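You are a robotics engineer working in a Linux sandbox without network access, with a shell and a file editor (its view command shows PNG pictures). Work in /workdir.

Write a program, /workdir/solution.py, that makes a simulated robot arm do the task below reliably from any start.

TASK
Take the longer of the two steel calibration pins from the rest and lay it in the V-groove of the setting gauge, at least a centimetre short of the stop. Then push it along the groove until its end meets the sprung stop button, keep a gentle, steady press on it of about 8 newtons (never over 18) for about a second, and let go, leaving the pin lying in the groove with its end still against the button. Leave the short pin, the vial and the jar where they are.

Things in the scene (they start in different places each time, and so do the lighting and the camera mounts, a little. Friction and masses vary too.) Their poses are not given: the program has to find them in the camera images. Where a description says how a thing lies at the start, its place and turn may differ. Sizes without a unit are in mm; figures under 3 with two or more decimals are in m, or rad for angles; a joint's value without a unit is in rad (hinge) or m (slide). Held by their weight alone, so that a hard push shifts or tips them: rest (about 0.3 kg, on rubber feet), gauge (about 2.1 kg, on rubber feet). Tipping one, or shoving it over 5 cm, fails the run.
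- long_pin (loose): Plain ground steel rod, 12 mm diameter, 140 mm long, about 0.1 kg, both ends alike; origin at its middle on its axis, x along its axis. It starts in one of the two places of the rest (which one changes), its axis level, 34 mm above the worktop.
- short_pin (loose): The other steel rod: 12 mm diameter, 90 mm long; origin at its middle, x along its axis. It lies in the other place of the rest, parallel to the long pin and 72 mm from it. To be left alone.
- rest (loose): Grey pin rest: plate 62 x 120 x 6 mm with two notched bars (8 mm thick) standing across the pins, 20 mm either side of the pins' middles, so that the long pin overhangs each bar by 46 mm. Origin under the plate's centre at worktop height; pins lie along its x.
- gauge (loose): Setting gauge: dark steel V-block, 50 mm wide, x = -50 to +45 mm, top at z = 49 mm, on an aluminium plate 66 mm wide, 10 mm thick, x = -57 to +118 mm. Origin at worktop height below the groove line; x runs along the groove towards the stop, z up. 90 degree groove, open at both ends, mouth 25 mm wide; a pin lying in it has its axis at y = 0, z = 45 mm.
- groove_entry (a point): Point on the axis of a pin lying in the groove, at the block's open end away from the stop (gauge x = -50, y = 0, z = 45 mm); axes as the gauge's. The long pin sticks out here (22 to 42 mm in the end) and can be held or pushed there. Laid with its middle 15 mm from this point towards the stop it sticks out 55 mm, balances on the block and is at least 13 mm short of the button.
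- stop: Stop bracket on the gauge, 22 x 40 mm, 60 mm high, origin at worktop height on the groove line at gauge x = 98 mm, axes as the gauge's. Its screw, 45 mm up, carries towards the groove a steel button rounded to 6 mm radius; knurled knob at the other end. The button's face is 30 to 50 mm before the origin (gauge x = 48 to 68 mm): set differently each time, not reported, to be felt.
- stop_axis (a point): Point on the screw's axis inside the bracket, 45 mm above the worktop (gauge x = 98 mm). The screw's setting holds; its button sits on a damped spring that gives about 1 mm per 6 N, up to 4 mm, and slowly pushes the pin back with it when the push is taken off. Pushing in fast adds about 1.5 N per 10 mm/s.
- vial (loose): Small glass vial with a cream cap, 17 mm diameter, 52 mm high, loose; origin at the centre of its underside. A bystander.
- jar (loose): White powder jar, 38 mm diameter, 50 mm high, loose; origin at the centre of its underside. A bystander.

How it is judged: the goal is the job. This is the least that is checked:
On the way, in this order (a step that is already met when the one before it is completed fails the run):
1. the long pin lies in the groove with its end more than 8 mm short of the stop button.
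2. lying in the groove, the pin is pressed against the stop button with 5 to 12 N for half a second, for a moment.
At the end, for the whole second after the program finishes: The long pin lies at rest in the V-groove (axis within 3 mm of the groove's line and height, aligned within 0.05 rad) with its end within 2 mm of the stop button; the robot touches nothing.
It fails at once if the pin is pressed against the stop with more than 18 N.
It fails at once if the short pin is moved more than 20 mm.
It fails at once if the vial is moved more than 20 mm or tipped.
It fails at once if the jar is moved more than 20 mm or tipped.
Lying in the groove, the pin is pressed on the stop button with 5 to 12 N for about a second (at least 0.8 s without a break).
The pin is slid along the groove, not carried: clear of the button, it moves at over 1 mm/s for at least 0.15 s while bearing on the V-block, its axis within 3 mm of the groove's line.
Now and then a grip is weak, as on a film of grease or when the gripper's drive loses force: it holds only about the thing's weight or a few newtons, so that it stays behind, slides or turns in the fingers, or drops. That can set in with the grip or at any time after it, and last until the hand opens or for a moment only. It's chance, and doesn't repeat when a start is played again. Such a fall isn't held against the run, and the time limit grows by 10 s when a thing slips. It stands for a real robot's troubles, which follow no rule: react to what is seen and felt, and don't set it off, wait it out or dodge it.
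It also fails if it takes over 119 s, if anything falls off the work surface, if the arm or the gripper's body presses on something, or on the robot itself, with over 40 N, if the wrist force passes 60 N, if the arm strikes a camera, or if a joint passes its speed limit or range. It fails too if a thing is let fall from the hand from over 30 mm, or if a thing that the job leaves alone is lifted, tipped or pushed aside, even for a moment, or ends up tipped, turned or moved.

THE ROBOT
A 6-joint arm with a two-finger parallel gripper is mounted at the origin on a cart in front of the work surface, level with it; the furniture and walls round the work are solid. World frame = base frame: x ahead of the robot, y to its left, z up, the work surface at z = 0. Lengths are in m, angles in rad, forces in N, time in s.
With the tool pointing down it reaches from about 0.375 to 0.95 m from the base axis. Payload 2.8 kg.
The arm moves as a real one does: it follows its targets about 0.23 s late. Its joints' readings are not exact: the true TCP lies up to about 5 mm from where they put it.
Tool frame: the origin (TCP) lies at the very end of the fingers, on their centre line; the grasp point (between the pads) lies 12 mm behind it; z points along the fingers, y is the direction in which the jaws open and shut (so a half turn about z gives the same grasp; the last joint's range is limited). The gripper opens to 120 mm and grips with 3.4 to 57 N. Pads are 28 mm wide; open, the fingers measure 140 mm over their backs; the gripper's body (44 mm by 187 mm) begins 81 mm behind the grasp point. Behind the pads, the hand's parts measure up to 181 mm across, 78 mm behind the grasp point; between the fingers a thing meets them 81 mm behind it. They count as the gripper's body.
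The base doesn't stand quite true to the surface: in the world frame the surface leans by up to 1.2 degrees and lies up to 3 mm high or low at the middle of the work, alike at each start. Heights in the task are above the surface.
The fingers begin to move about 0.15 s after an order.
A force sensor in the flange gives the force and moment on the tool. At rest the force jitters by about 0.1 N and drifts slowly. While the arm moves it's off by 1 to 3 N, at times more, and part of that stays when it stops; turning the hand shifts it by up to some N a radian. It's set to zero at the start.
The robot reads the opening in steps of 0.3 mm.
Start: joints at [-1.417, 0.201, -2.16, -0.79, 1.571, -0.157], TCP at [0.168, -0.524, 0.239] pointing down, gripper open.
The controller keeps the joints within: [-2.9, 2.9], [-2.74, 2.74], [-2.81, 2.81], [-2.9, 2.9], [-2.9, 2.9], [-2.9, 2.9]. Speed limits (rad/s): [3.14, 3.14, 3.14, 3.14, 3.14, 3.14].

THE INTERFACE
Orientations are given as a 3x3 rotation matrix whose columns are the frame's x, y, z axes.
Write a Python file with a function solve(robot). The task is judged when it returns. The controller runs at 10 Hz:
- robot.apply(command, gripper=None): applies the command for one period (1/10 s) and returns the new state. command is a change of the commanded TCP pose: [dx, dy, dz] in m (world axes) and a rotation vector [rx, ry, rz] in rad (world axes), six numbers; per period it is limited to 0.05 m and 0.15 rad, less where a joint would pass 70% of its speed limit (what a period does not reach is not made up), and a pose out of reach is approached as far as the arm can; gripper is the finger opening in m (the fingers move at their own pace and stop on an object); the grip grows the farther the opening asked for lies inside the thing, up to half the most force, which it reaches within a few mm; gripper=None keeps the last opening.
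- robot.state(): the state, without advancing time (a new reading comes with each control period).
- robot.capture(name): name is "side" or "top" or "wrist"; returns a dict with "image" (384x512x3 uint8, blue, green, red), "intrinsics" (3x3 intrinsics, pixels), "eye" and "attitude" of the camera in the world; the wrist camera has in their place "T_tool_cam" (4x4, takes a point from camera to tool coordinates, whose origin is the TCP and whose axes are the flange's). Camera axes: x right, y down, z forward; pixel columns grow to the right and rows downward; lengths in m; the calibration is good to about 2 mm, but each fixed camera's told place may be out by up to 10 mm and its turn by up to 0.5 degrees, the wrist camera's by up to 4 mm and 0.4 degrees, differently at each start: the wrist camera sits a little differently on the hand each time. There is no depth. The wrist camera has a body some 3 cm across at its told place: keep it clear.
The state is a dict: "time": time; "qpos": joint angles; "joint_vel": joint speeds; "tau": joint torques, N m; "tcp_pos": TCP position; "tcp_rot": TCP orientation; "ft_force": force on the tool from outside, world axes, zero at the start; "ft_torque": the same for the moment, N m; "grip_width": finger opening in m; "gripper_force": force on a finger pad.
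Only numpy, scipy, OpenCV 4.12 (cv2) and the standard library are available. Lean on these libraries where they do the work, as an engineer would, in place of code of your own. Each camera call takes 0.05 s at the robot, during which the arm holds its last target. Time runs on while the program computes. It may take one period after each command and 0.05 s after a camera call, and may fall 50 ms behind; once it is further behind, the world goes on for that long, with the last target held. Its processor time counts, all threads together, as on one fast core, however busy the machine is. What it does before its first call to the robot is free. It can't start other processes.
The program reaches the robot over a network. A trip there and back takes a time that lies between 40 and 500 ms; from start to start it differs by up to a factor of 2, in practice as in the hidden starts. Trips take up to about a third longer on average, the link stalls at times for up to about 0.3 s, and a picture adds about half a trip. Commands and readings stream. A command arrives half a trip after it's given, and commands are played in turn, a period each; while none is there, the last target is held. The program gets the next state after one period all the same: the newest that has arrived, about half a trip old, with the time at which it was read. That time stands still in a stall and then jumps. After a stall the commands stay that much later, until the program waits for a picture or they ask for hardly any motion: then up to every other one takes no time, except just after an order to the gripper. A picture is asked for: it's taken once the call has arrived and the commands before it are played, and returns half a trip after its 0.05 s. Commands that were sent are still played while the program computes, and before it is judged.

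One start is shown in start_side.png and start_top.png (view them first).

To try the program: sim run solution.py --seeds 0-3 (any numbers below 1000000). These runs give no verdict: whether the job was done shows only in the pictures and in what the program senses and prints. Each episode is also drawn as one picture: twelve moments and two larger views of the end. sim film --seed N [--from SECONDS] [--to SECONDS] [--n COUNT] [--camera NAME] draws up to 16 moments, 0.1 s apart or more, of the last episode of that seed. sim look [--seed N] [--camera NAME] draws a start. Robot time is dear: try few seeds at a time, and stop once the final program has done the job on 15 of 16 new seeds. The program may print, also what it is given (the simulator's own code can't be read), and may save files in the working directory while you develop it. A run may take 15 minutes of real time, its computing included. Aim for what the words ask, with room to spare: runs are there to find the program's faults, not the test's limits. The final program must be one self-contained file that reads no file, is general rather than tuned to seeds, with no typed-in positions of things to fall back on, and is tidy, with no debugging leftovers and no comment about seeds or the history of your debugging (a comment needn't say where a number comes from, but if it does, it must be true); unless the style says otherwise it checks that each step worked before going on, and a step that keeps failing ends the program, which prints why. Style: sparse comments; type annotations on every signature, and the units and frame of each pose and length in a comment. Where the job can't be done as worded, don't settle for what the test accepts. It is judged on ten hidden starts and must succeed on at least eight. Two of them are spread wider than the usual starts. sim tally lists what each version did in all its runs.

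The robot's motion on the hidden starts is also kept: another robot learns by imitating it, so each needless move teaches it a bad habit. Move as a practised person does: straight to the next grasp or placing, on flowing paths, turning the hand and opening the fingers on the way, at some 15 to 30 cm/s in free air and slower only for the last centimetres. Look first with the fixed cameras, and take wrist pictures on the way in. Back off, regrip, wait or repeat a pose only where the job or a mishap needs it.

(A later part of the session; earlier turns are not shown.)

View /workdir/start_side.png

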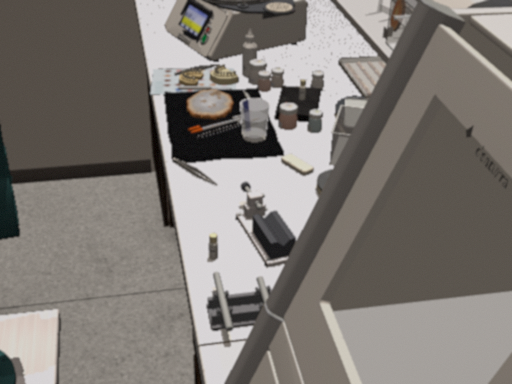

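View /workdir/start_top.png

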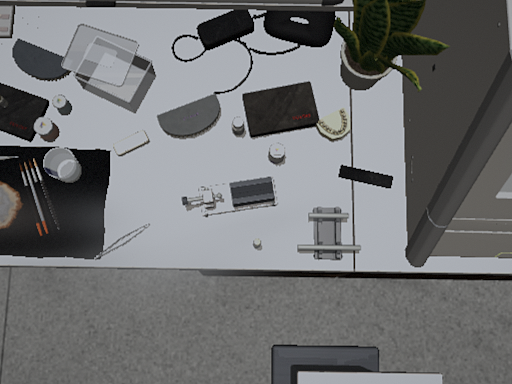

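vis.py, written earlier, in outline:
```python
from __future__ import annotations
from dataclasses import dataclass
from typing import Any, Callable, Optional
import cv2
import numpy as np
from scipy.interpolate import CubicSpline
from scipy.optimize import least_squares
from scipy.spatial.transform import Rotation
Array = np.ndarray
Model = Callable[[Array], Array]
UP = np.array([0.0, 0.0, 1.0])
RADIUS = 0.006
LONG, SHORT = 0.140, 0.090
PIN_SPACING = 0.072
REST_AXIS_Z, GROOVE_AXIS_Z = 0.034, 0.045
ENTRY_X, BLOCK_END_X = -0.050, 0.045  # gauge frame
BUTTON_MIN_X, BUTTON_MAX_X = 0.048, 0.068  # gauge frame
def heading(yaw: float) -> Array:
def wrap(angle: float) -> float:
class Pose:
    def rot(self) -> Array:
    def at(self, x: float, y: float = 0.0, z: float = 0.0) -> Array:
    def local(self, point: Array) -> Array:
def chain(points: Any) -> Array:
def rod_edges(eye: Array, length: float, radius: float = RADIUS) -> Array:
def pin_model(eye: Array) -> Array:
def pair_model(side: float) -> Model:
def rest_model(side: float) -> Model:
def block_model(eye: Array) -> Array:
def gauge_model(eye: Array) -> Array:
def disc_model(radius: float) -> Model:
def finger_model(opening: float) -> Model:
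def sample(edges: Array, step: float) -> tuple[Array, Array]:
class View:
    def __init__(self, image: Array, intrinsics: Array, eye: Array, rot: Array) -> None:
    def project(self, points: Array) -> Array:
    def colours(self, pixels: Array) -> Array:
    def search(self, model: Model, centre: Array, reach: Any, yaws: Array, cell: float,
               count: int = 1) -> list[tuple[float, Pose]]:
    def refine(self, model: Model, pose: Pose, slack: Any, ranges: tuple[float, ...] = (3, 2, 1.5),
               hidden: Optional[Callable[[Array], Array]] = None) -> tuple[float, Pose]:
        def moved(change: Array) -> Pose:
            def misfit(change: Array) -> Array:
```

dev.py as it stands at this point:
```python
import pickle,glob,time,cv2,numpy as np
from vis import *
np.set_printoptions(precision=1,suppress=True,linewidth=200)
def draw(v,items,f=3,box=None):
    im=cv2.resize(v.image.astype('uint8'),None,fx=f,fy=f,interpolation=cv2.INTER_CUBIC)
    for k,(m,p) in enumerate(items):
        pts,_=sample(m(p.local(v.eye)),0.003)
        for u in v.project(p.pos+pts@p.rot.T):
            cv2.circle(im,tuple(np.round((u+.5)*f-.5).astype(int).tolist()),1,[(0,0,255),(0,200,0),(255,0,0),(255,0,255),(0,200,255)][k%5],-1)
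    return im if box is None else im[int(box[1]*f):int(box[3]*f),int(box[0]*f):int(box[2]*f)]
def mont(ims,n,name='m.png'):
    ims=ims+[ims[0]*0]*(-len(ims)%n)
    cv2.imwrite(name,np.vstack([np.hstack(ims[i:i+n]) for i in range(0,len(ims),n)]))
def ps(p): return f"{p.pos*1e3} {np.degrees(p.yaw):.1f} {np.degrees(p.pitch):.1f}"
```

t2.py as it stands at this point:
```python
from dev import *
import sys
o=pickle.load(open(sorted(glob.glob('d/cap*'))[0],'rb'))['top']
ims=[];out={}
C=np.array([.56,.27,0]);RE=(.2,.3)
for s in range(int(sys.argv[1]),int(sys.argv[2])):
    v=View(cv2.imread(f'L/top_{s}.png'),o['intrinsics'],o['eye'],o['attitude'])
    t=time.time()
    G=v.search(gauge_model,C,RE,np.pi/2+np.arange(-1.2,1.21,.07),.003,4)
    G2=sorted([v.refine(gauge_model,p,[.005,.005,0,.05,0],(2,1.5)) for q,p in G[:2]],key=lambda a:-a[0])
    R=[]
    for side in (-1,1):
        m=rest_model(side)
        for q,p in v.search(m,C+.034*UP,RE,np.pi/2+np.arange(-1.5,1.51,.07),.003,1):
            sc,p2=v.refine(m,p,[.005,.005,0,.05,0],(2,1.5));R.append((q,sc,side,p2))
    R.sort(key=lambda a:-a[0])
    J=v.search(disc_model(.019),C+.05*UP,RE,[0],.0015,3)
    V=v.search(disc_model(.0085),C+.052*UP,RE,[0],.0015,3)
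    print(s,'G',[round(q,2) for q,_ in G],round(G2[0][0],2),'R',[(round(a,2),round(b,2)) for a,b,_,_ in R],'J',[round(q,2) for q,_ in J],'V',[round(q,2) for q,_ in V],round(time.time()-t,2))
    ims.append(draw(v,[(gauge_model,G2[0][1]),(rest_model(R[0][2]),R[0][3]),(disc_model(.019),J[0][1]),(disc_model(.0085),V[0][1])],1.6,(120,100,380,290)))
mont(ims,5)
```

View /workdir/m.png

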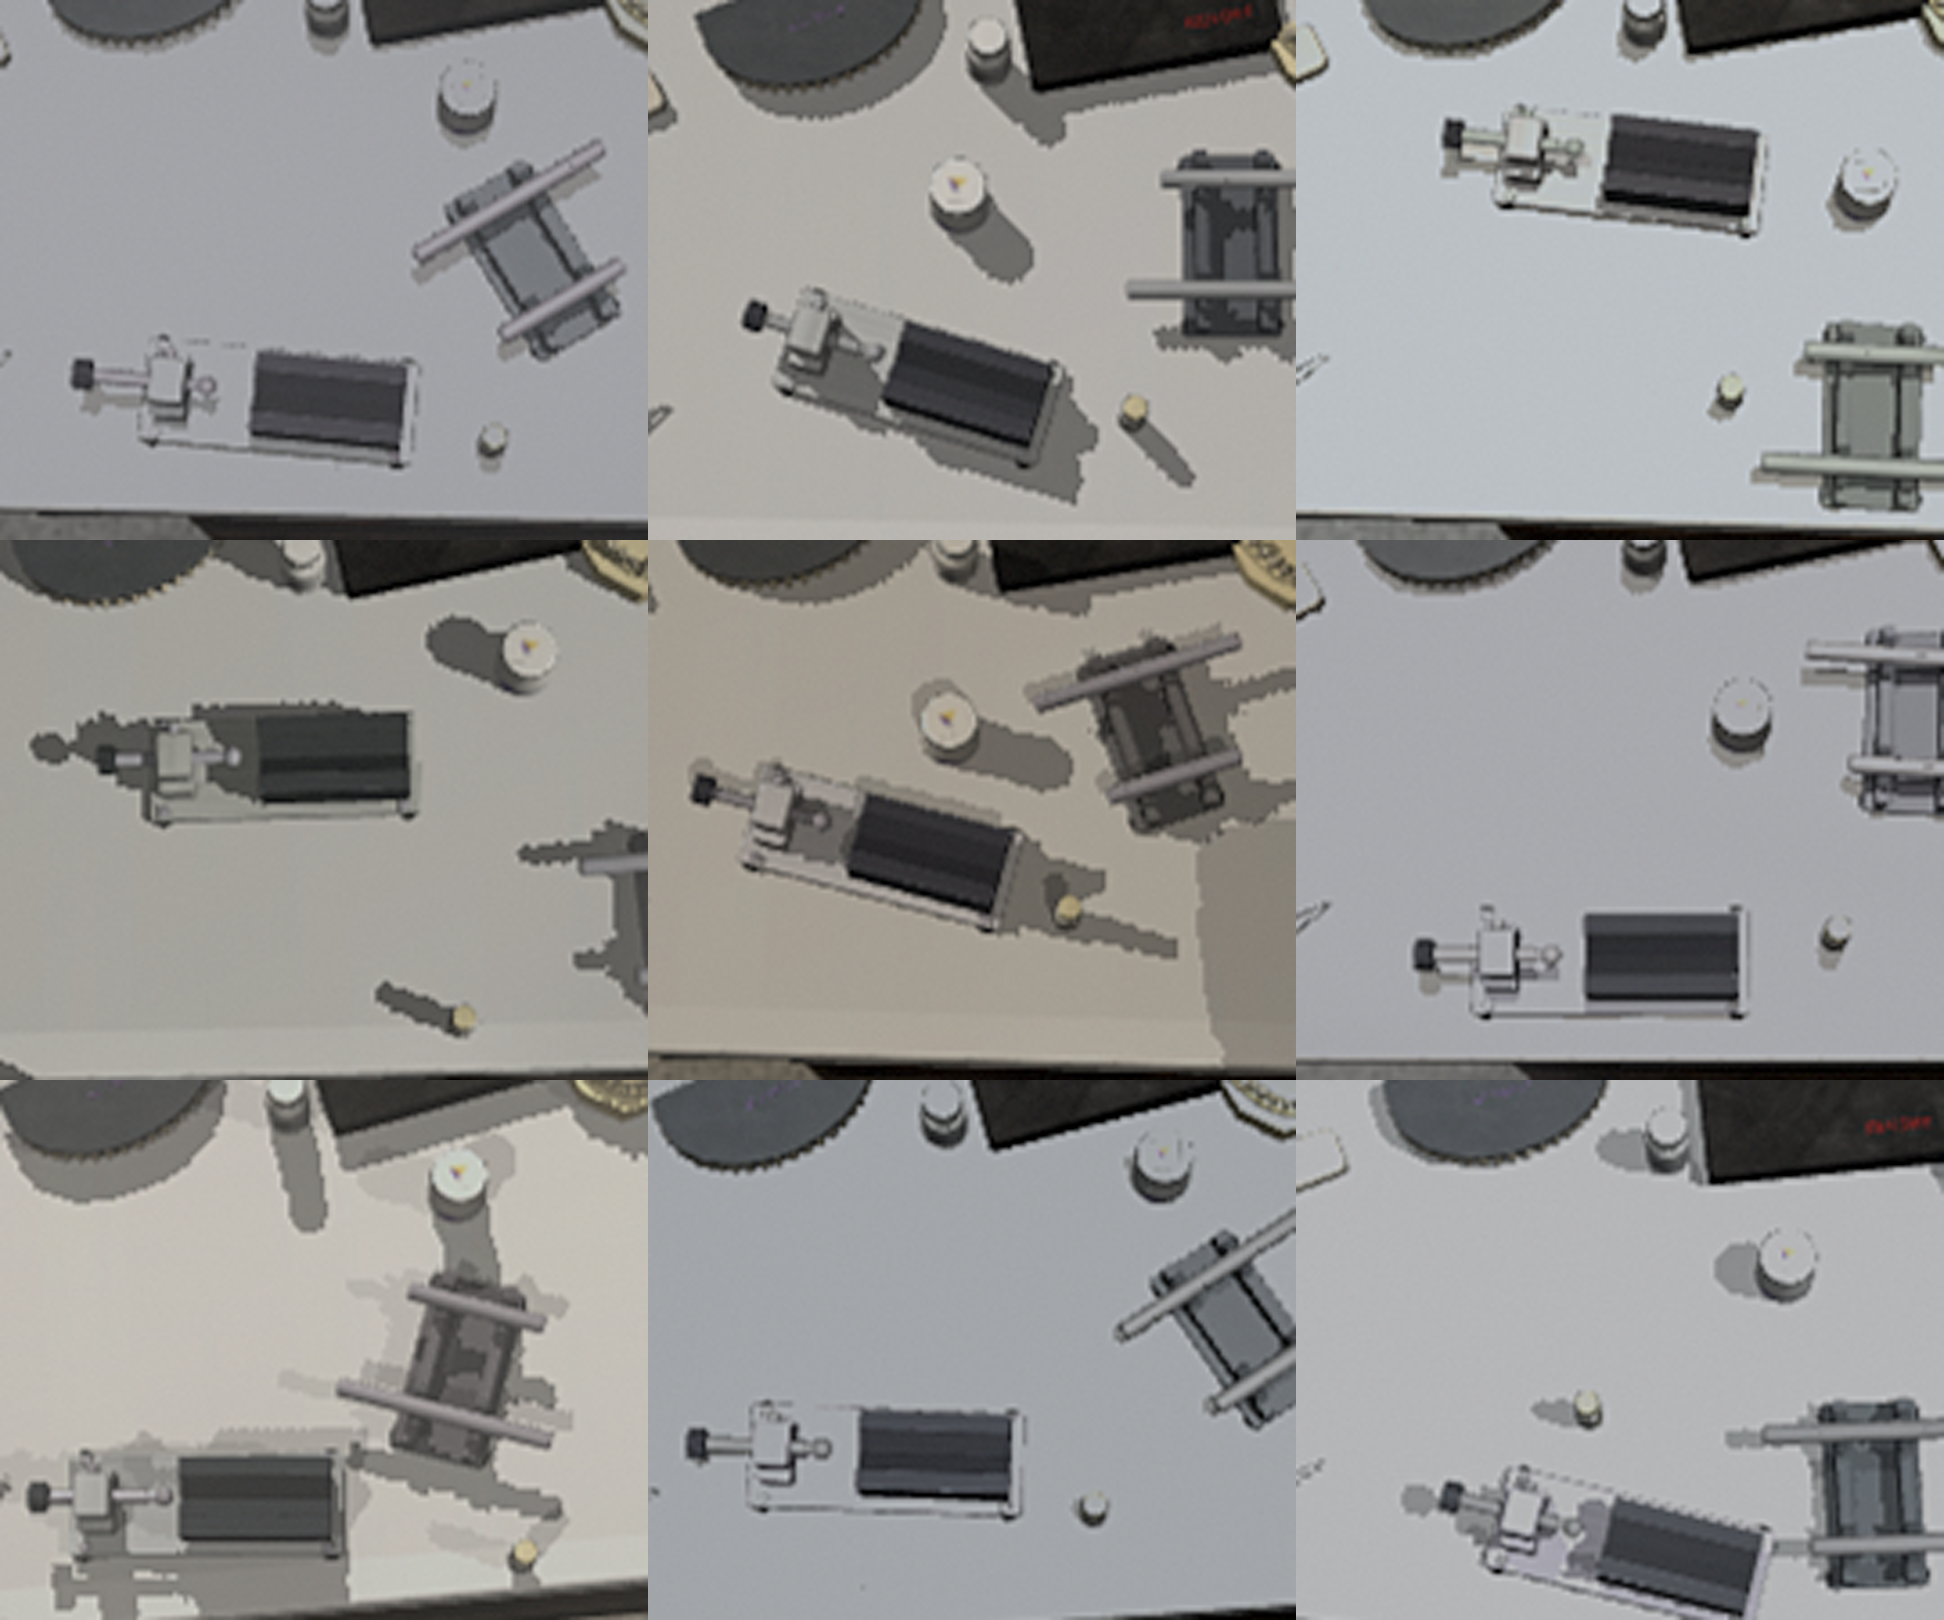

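```bash
cd /workdir; cat > sc.py <<'E'
from vis import *

# ------------------------------------------------------------------- scene

# Part of the bench in the arm's reach that is searched: centre and half sizes, m, world.
BENCH_CENTRE, BENCH_REACH = np.array([0.56, 0.27, 0.0]), (0.21, 0.30)
VIAL_RADIUS, VIAL_TOP, JAR_RADIUS, JAR_TOP = 0.0085, 0.052, 0.019, 0.050
KNOB_BEHIND_BUTTON = 0.0865  # m, along the screw


class Failure(Exception):
    pass


def jar_model(eye: Array) -> Array:
    """The lid's rim and the near half of the foot, in the frame of the lid's centre."""
    near = np.arctan2(eye[1], eye[0]) + np.linspace(-1.2, 1.2, 7)
    foot = chain([JAR_RADIUS * heading(a) - JAR_TOP * UP for a in near])
    return np.concatenate([disc_model(JAR_RADIUS)(eye), foot])


def knob_model(eye: Array) -> Array:
    return rod_edges(eye, 0.012, 0.009)


def ring_colours(view: View, centre: Array, radii: Any) -> Array:
    """Log colours (n, 3) on level circles of the given radii (m) about a world point."""
    points = [[centre + r * heading(a) for a in np.arange(0, 6.28, 0.4)] for r in radii]
    return np.log(view.colours(view.project(np.array(points))) + 10).reshape(-1, 3)


def yellowness(colours: Array) -> Array:
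    return colours @ [-1.0, 0.5, 0.5]


def find_vial(view: View, taken: Callable[[Array], bool]) -> Array:
    def merit(score: float, pose: Pose) -> float:
        cap, around = ring_colours(view, pose.pos, (0.002, 0.005)), ring_colours(view, pose.pos, (0.018, 0.026))
        cream = np.median(yellowness(cap)) - np.percentile(yellowness(around), 85)
        dim = np.percentile(around.mean(1), 70) - cap.mean()
        return score + 4 * min(cream, 0.12) - 2 * max(dim - 0.15, 0) - taken(pose.pos)

    found = view.search(disc_model(VIAL_RADIUS), BENCH_CENTRE + VIAL_TOP * UP, BENCH_REACH, [0.0], 0.0015, 80)
    L=sorted([(merit(*f),f[1].pos) for f in found],key=lambda a:-a[0]); view.dv=[round(l[0],2) for l in L[:3]]
    return L[0][1]


def find_jar(view: View, taken: Callable[[Array], bool]) -> Array:
    def merit(score: float, pose: Pose) -> float:
        logo, lid = ring_colours(view, pose.pos, (0.002, 0.004)), ring_colours(view, pose.pos, (0.010, 0.014))
        around = ring_colours(view, pose.pos, (0.030, 0.040))
        dim = np.percentile(around.mean(1), 70) - np.percentile(lid.mean(1), 15)
        tint = abs(np.median(yellowness(lid)) - np.median(yellowness(around)))
        return score + 2 * min(np.ptp(yellowness(logo)), 0.1) - max(dim - 0.05, 0) - 2*max(tint-.08,0) - taken(pose.pos)

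    found = view.search(jar_model, BENCH_CENTRE + JAR_TOP * UP, BENCH_REACH, [0.0], 0.0015, 40)
    L=sorted([(merit(*f),f[1].pos) for f in found],key=lambda a:-a[0]); view.dj=[round(l[0],2) for l in L[:3]]
    return L[0][1]


def find_knob(view: View, gauge: Pose) -> tuple[float, float]:
    """Gauge x (m) of the dark knob's middle: where the screw's line turns from bright to dark and back."""
    xs = np.arange(0.115, 0.185, 0.00025)
    line = np.array([[gauge.at(x, y, GROOVE_AXIS_Z+.003) for x in xs] for y in (-0.002, 0, 0.002)])
    view.prof=view.colours(view.project(line)).mean((0, 2))
    return 0,0
E
cat > t2.py <<'E'
from dev import *
from sc import *
import sys
o=pickle.load(open(sorted(glob.glob('d/cap*'))[0],'rb'))['top']
C=BENCH_CENTRE;RE=BENCH_REACH
def f(s):
    v=View(cv2.imread(f'L/top_{s}.png'),o['intrinsics'],o['eye'],o['attitude'])
    G=v.search(gauge_model,C,RE,np.pi/2+np.arange(-1.2,1.21,.07),.003,1)
    gs,g=v.refine(gauge_model,G[0][1],[.005,.005,0,.05,0],(2,1.5))
    R=[]
    for side in (-1,1):
        m=rest_model(side)
        for q,p in v.search(m,C+.034*UP,RE,np.pi/2+np.arange(-1.5,1.51,.07),.003,1):
            sc,p2=v.refine(m,p,[.005,.005,0,.05,0],(2,1.5));R.append((q,sc,side,p2))
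    R.sort(key=lambda a:-a[0]);_,_,side,p=R[0]
    def taken(q):
        a=g.local(q);b=p.local(q)
        return (abs(a[0]-.05)<.115 and abs(a[1])<.035) or (abs(b[0])<.035 and abs(b[1]-side*.036)<.062)
    J=find_jar(v,taken);V=find_vial(v,taken);find_knob(v,g)
    return dict(s=s,g=g,p=p,side=side,J=J,V=V,dj=v.dj,dv=v.dv,prof=v.prof,im=draw(v,[(gauge_model,g),(rest_model(side),p),(disc_model(.019),Pose(J,0)),(disc_model(.0085),Pose(V,0))],1.1,(130,100,360,285)))
from multiprocessing import Pool
out=Pool(4).map(f,range(140));pickle.dump(out,open('d/top.pkl','wb'))
mont([a['im'] for a in out[:72]],8);mont([a['im'] for a in out[72:]],8,'m2.png')
for a in out:
    g=a['g'];j=g.local(a['J'])*1e3;v=g.local(a['V'])*1e3
    sp=np.array([g.local(a['p'].at(x,a['side']*.072)) for x in np.linspace(-.045,.045,19)])*1e3
    sp=sp[(sp[:,0]>-140)&(abs(sp[:,1])<28)]
    msg=''
    if j[0]>-160 and abs(j[1])<42: msg+=f' JAR {j[:2]+[50,0]}'
    if v[0]>-150 and abs(v[1])<32: msg+=f' VIAL {v[:2]+[50,0]}'
    if len(sp): msg+=f' SHORT {sp[sp[:,0].argmax(),:2]+[50,0]} {sp[sp[:,0].argmin(),:2]+[50,0]}'
    if msg or a['dv'][0]-a['dv'][1]<.1 or a['dj'][0]<.6: print(a['s'],np.array(a['dj'])*10,np.array(a['dv'])*10,msg)
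A=np.array([np.r_[a['g'].pos[:2]*1e3,np.degrees(a['g'].yaw),a['p'].pos[:2]*1e3,np.degrees(a['p'].yaw)] for a in out]);print(A.min(0),A.max(0))
P=np.array([a['prof'] for a in out]);cv2.imwrite('m3.png',cv2.resize(P.astype('uint8'),None,fx=4,fy=7,interpolation=0))
E
OMP_NUM_THREADS=1 python t2.py
```

View /workdir/m.png

View /workdir/m2.png

View /workdir/m3.png

```text
0 [7.4 6.5 5.6] [8.9 8.8 7.6] 
4 [7.1 7.  5.8] [7.8 7.8 5.9] 
5 [6.8 6.4 5.7] [8.3 7.8 4.8]  SHORT [-55.9 -26.5] [-89.3 -15.8]
6 [7.  6.6 6.5] [6.6 5.6 5. ]  VIAL [-52.9  21.5]
7 [6.8 6.4 5.7] [9.6 9.6 9.3] 
8 [7.1 6.5 5.9] [11.2  9.7  8.6]  VIAL [-68.9  17.8]
9 [7.9 7.3 6. ] [8.6 8.3 3.6]  SHORT [-77.6   5.6] [-86.3  10.6]
10 [7.3 5.4 5.3] [9.3 9.3 8.8]  SHORT [-81.3  -7.5] [-90.  -12.4]
11 [7.5 7.1 6. ] [9.4 7.8 6.2]  VIAL [-56.2 -13.6]
12 [7.  6.3 6.2] [8.9 6.5 4.5]  VIAL [-59.1 -16.9]
13 [7.4 7.1 6.5] [11.4 10.4  9. ] 
15 [7.3 6.9 6.2] [5.8 5.1 4.9] 
16 [6.7 6.3 5.8] [9.  8.1 3.9]  JAR [-66.5  -3. ]
17 [7.  6.1 5.8] [10.2  9.3  3.8]  SHORT [-48.5  -6.8] [-86.9 -18. ]
18 [7.5 6.4 6.3] [10.1  9.9  8.9] 
20 [6.  5.7 4.9] [8.4 7.8 7.2] 
21 [6.7 6.6 6.3] [10.3 10.   8.4]  VIAL [-79.5  15.6]
22 [7.1 6.8 5.7] [11.1  9.   8.8]  SHORT [-52.3 -11.4] [-87.2  -8.8]
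23 [8.9 7.6 5.8] [9.7 7.2 6.1]  VIAL [-45.4  13. ]
24 [7.8 7.3 7.2] [5.7 5.1 4. ] 
25 [7.2 6.9 6.5] [9.1 8.6 6.4] 
28 [6.6 5.9 5.7] [9.2 8.9 6.7] 
31 [7.7 6.3 5.4] [9.1 6.1 4.7]  SHORT [-81.5  27.1] [-89.5  21.1]
32 [5.9 5.8 5.6] [8.5 4.4 4.1] 
33 [7.2 6.9 5.5] [7.8 6.7 6.2]  SHORT [-27.9 -22.7] [-42.4 -26.7]
34 [7.7 7.1 7. ] [9.8 9.1 7.8] 
35 [7.4 7.2 5.6] [10.   8.2  7.8]  VIAL [-84.6 -13.1]
36 [6.4 6.  6. ] [10.5  8.5  4.5]  SHORT [-32.2  19.4] [-86.8  25.4]
37 [7.5 6.8 6.4] [9.1 5.4 4.5]  JAR [-56.1 -29.7]
38 [6.9 6.5 5.9] [10.   7.6  7.4]  VIAL [-65.8   9.4]
39 [8.3 7.5 6.8] [12.1 11.5  9.8] 
40 [6.7 5.9 5.4] [9.7 8.7 7.9] 
41 [7.4 6.7 6.1] [10.4  8.6  6.7]  SHORT [-37.4   1.9] [-86.9  -4.9]
42 [6.7 6.2 5.9] [6.5 5.8 4.4] 
43 [7.  6.8 5.9] [9.6 9.2 7.1] 
47 [7.1 7.  6.2] [9.9 8.9 5.9] 
48 [7.8 6.7 6.3] [10.3  7.7  5.8]  JAR [-88.2 -23.2]
49 [7.2 7.  5.4] [11.1 10.8  8.5] 
50 [7.8 6.6 5.7] [11.4 10.2  8.1]  JAR [-77.  -10.2]
51 [7.3 7.1 7.1] [11.4 10.   9.6]  VIAL [-78.9  18.7]
53 [6.5 6.4 6.4] [10.1  8.5  8.1]  SHORT [-87.3 -21.9] [-87.3 -21.9]
58 [7.3 6.2 6. ] [10.   7.9  6.6]  VIAL [-68.  -25.5]
59 [7.6 7.6 7.2] [9.7 8.9 7.5] 
61 [7.  7.  6.8] [9.1 7.9 6.2]  SHORT [-64.3   2.3] [-88.3   9.4]
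64 [7.1 6.7 5.3] [8.6 5.9 5.4]  JAR [-102.5    0.6]
66 [8.  5.6 5. ] [12.2 11.4  9. ] 
67 [7.3 6.9 5.5] [10.7  8.5  7.5]  VIAL [-85.2  16.3]
68 [7.5 6.6 6.2] [9.7 8.9 8.2] 
73 [7.7 5.9 5.7] [9.1 8.1 7.6]  SHORT [-74.5 -19.4] [-88.7 -24.3]
75 [7.4 4.9 4.9] [9.7 8.7 6.9]  SHORT [-47.1  25. ] [-86.6  18.7]
77 [7.7 7.1 5.9] [9.4 6.3 5.8]  SHORT [-81.   27.3] [-89.2  21.6]
78 [6.8 6.8 6.1] [6.2 5.3 4.5] 
79 [7.9 7.3 6.6] [11.4 11.1  8. ] 
80 [6.8 6.6 6.4] [9.6 9.  5.2] 
81 [7.5 7.1 6.1] [10.2  9.7  8.5]  VIAL [-53.4  26.2]
82 [7.4 6.8 5.5] [5.7 5.6 5.5] 
84 [6.9 6.7 6.4] [9.9 9.1 8.7] 
86 [7.3 7.  5.6] [10.8  9.5  8.5]  SHORT [-39.3 -21.9] [-53.6 -26.6]
87 [7.4 6.4 5.7] [10.3  8.9  5.4]  VIAL [-54.5   1.4]
89 [7.8 6.3 6.1] [11.5 11.3 10.2] 
90 [8.8 8.4 8.1] [9.6 8.9 7.3]  VIAL [-44.6 -25.4]
97 [7.  7.  6.9] [8.1 7.6 4.7] 
98 [7.8 7.  6.4] [7.5 7.3 6.9]  VIAL [-50.6   7.1]
100 [6.7 6.2 6.1] [10.7  7.4  4.2]  VIAL [-47.2  11.1] SHORT [-60.2 -23.3] [-64.3 -26.2]
102 [7.8 7.6 6.1] [9.6 8.3 7.8]  VIAL [-45.1  24.6]
103 [6.6 6.5 6.2] [8.6 8.3 5.9] 
104 [7.5 7.  6. ] [9.7 8.8 7.4] 
106 [8.8 8.4 8. ] [8.9 8.9 8.3] 
107 [7.5 7.5 6.4] [9.9 9.6 9.2] 
108 [8.1 8.1 6.9] [10.2 10.2  6.7] 
111 [7.8 7.7 7.5] [11.8  9.9  8.7]  SHORT [-70.8  19. ] [-89.2  26.8]
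112 [7.9 7.6 5.7] [9.7 6.  5.2]  VIAL [-74.1  -6.5]
113 [8.4 7.1 6.2] [8.2 8.  7.7] 
114 [7.5 7.1 6.3] [7.  6.3 5.4]  SHORT [-59.8  25.2] [-89.5  20.7]
115 [7.  6.1 5.8] [7.5 7.3 7.3] 
116 [7.6 7.2 6.7] [9.2 4.5 3.5]  SHORT [-32.3 -19.2] [-45.6 -26.2]
117 [6.6 6.1 5.9] [10.4  8.2  7.3]  VIAL [-82.2  23.6]
118 [7.9 6.6 6.1] [10.9  9.4  9.1]  VIAL [-74.4  14.7]
120 [6.6 6.6 5.7] [8.2 7.6 6.4] 
121 [7.8 7.6 7.1] [9.9 9.3 7.6] 
122 [8.  7.  6.7] [10.6  8.   6.4]  SHORT [-66.4  16.7] [-86.   12.8]
123 [7.7 6.6 5.2] [7.4 5.6 4.9]  SHORT [-62.7 -22.2] [-71.1 -27.6]
124 [7.9 7.  6.8] [10.3  8.3  6.5]  JAR [-93.6  14.9]
125 [7.9 7.8 7.4] [10.1  9.9  8.9] 
127 [7.2 6.5 6.2] [10.9 10.5  7.8]  SHORT [-46.5  27.6] [-46.5  27.6]
128 [8.9 6.6 6.2] [10.7  9.7  8.7]  SHORT [-39.9 -12.8] [-88.3  -0.1]
131 [6.8 5.4 5.2] [9.6 8.8 4.1] 
133 [7.5 6.4 5.7] [9.6 9.4 8.1]  VIAL [-65.2  23.4]
134 [8.3 8.  6.4] [11.3 10.4  6. ] 
136 [6.7 6.6 6.4] [8.3 7.7 6.1] 
138 [6.1 5.9 5.3] [10.1 10.1  9.5] 
139 [8.9 8.6 6.6] [12.  11.4  5.6]  VIAL [-71.6  22.7]
[419.9 262.3  66.  409.6  62.9  64.2] [618.2 445.4 113.  658.5 253.1 129. ]
```

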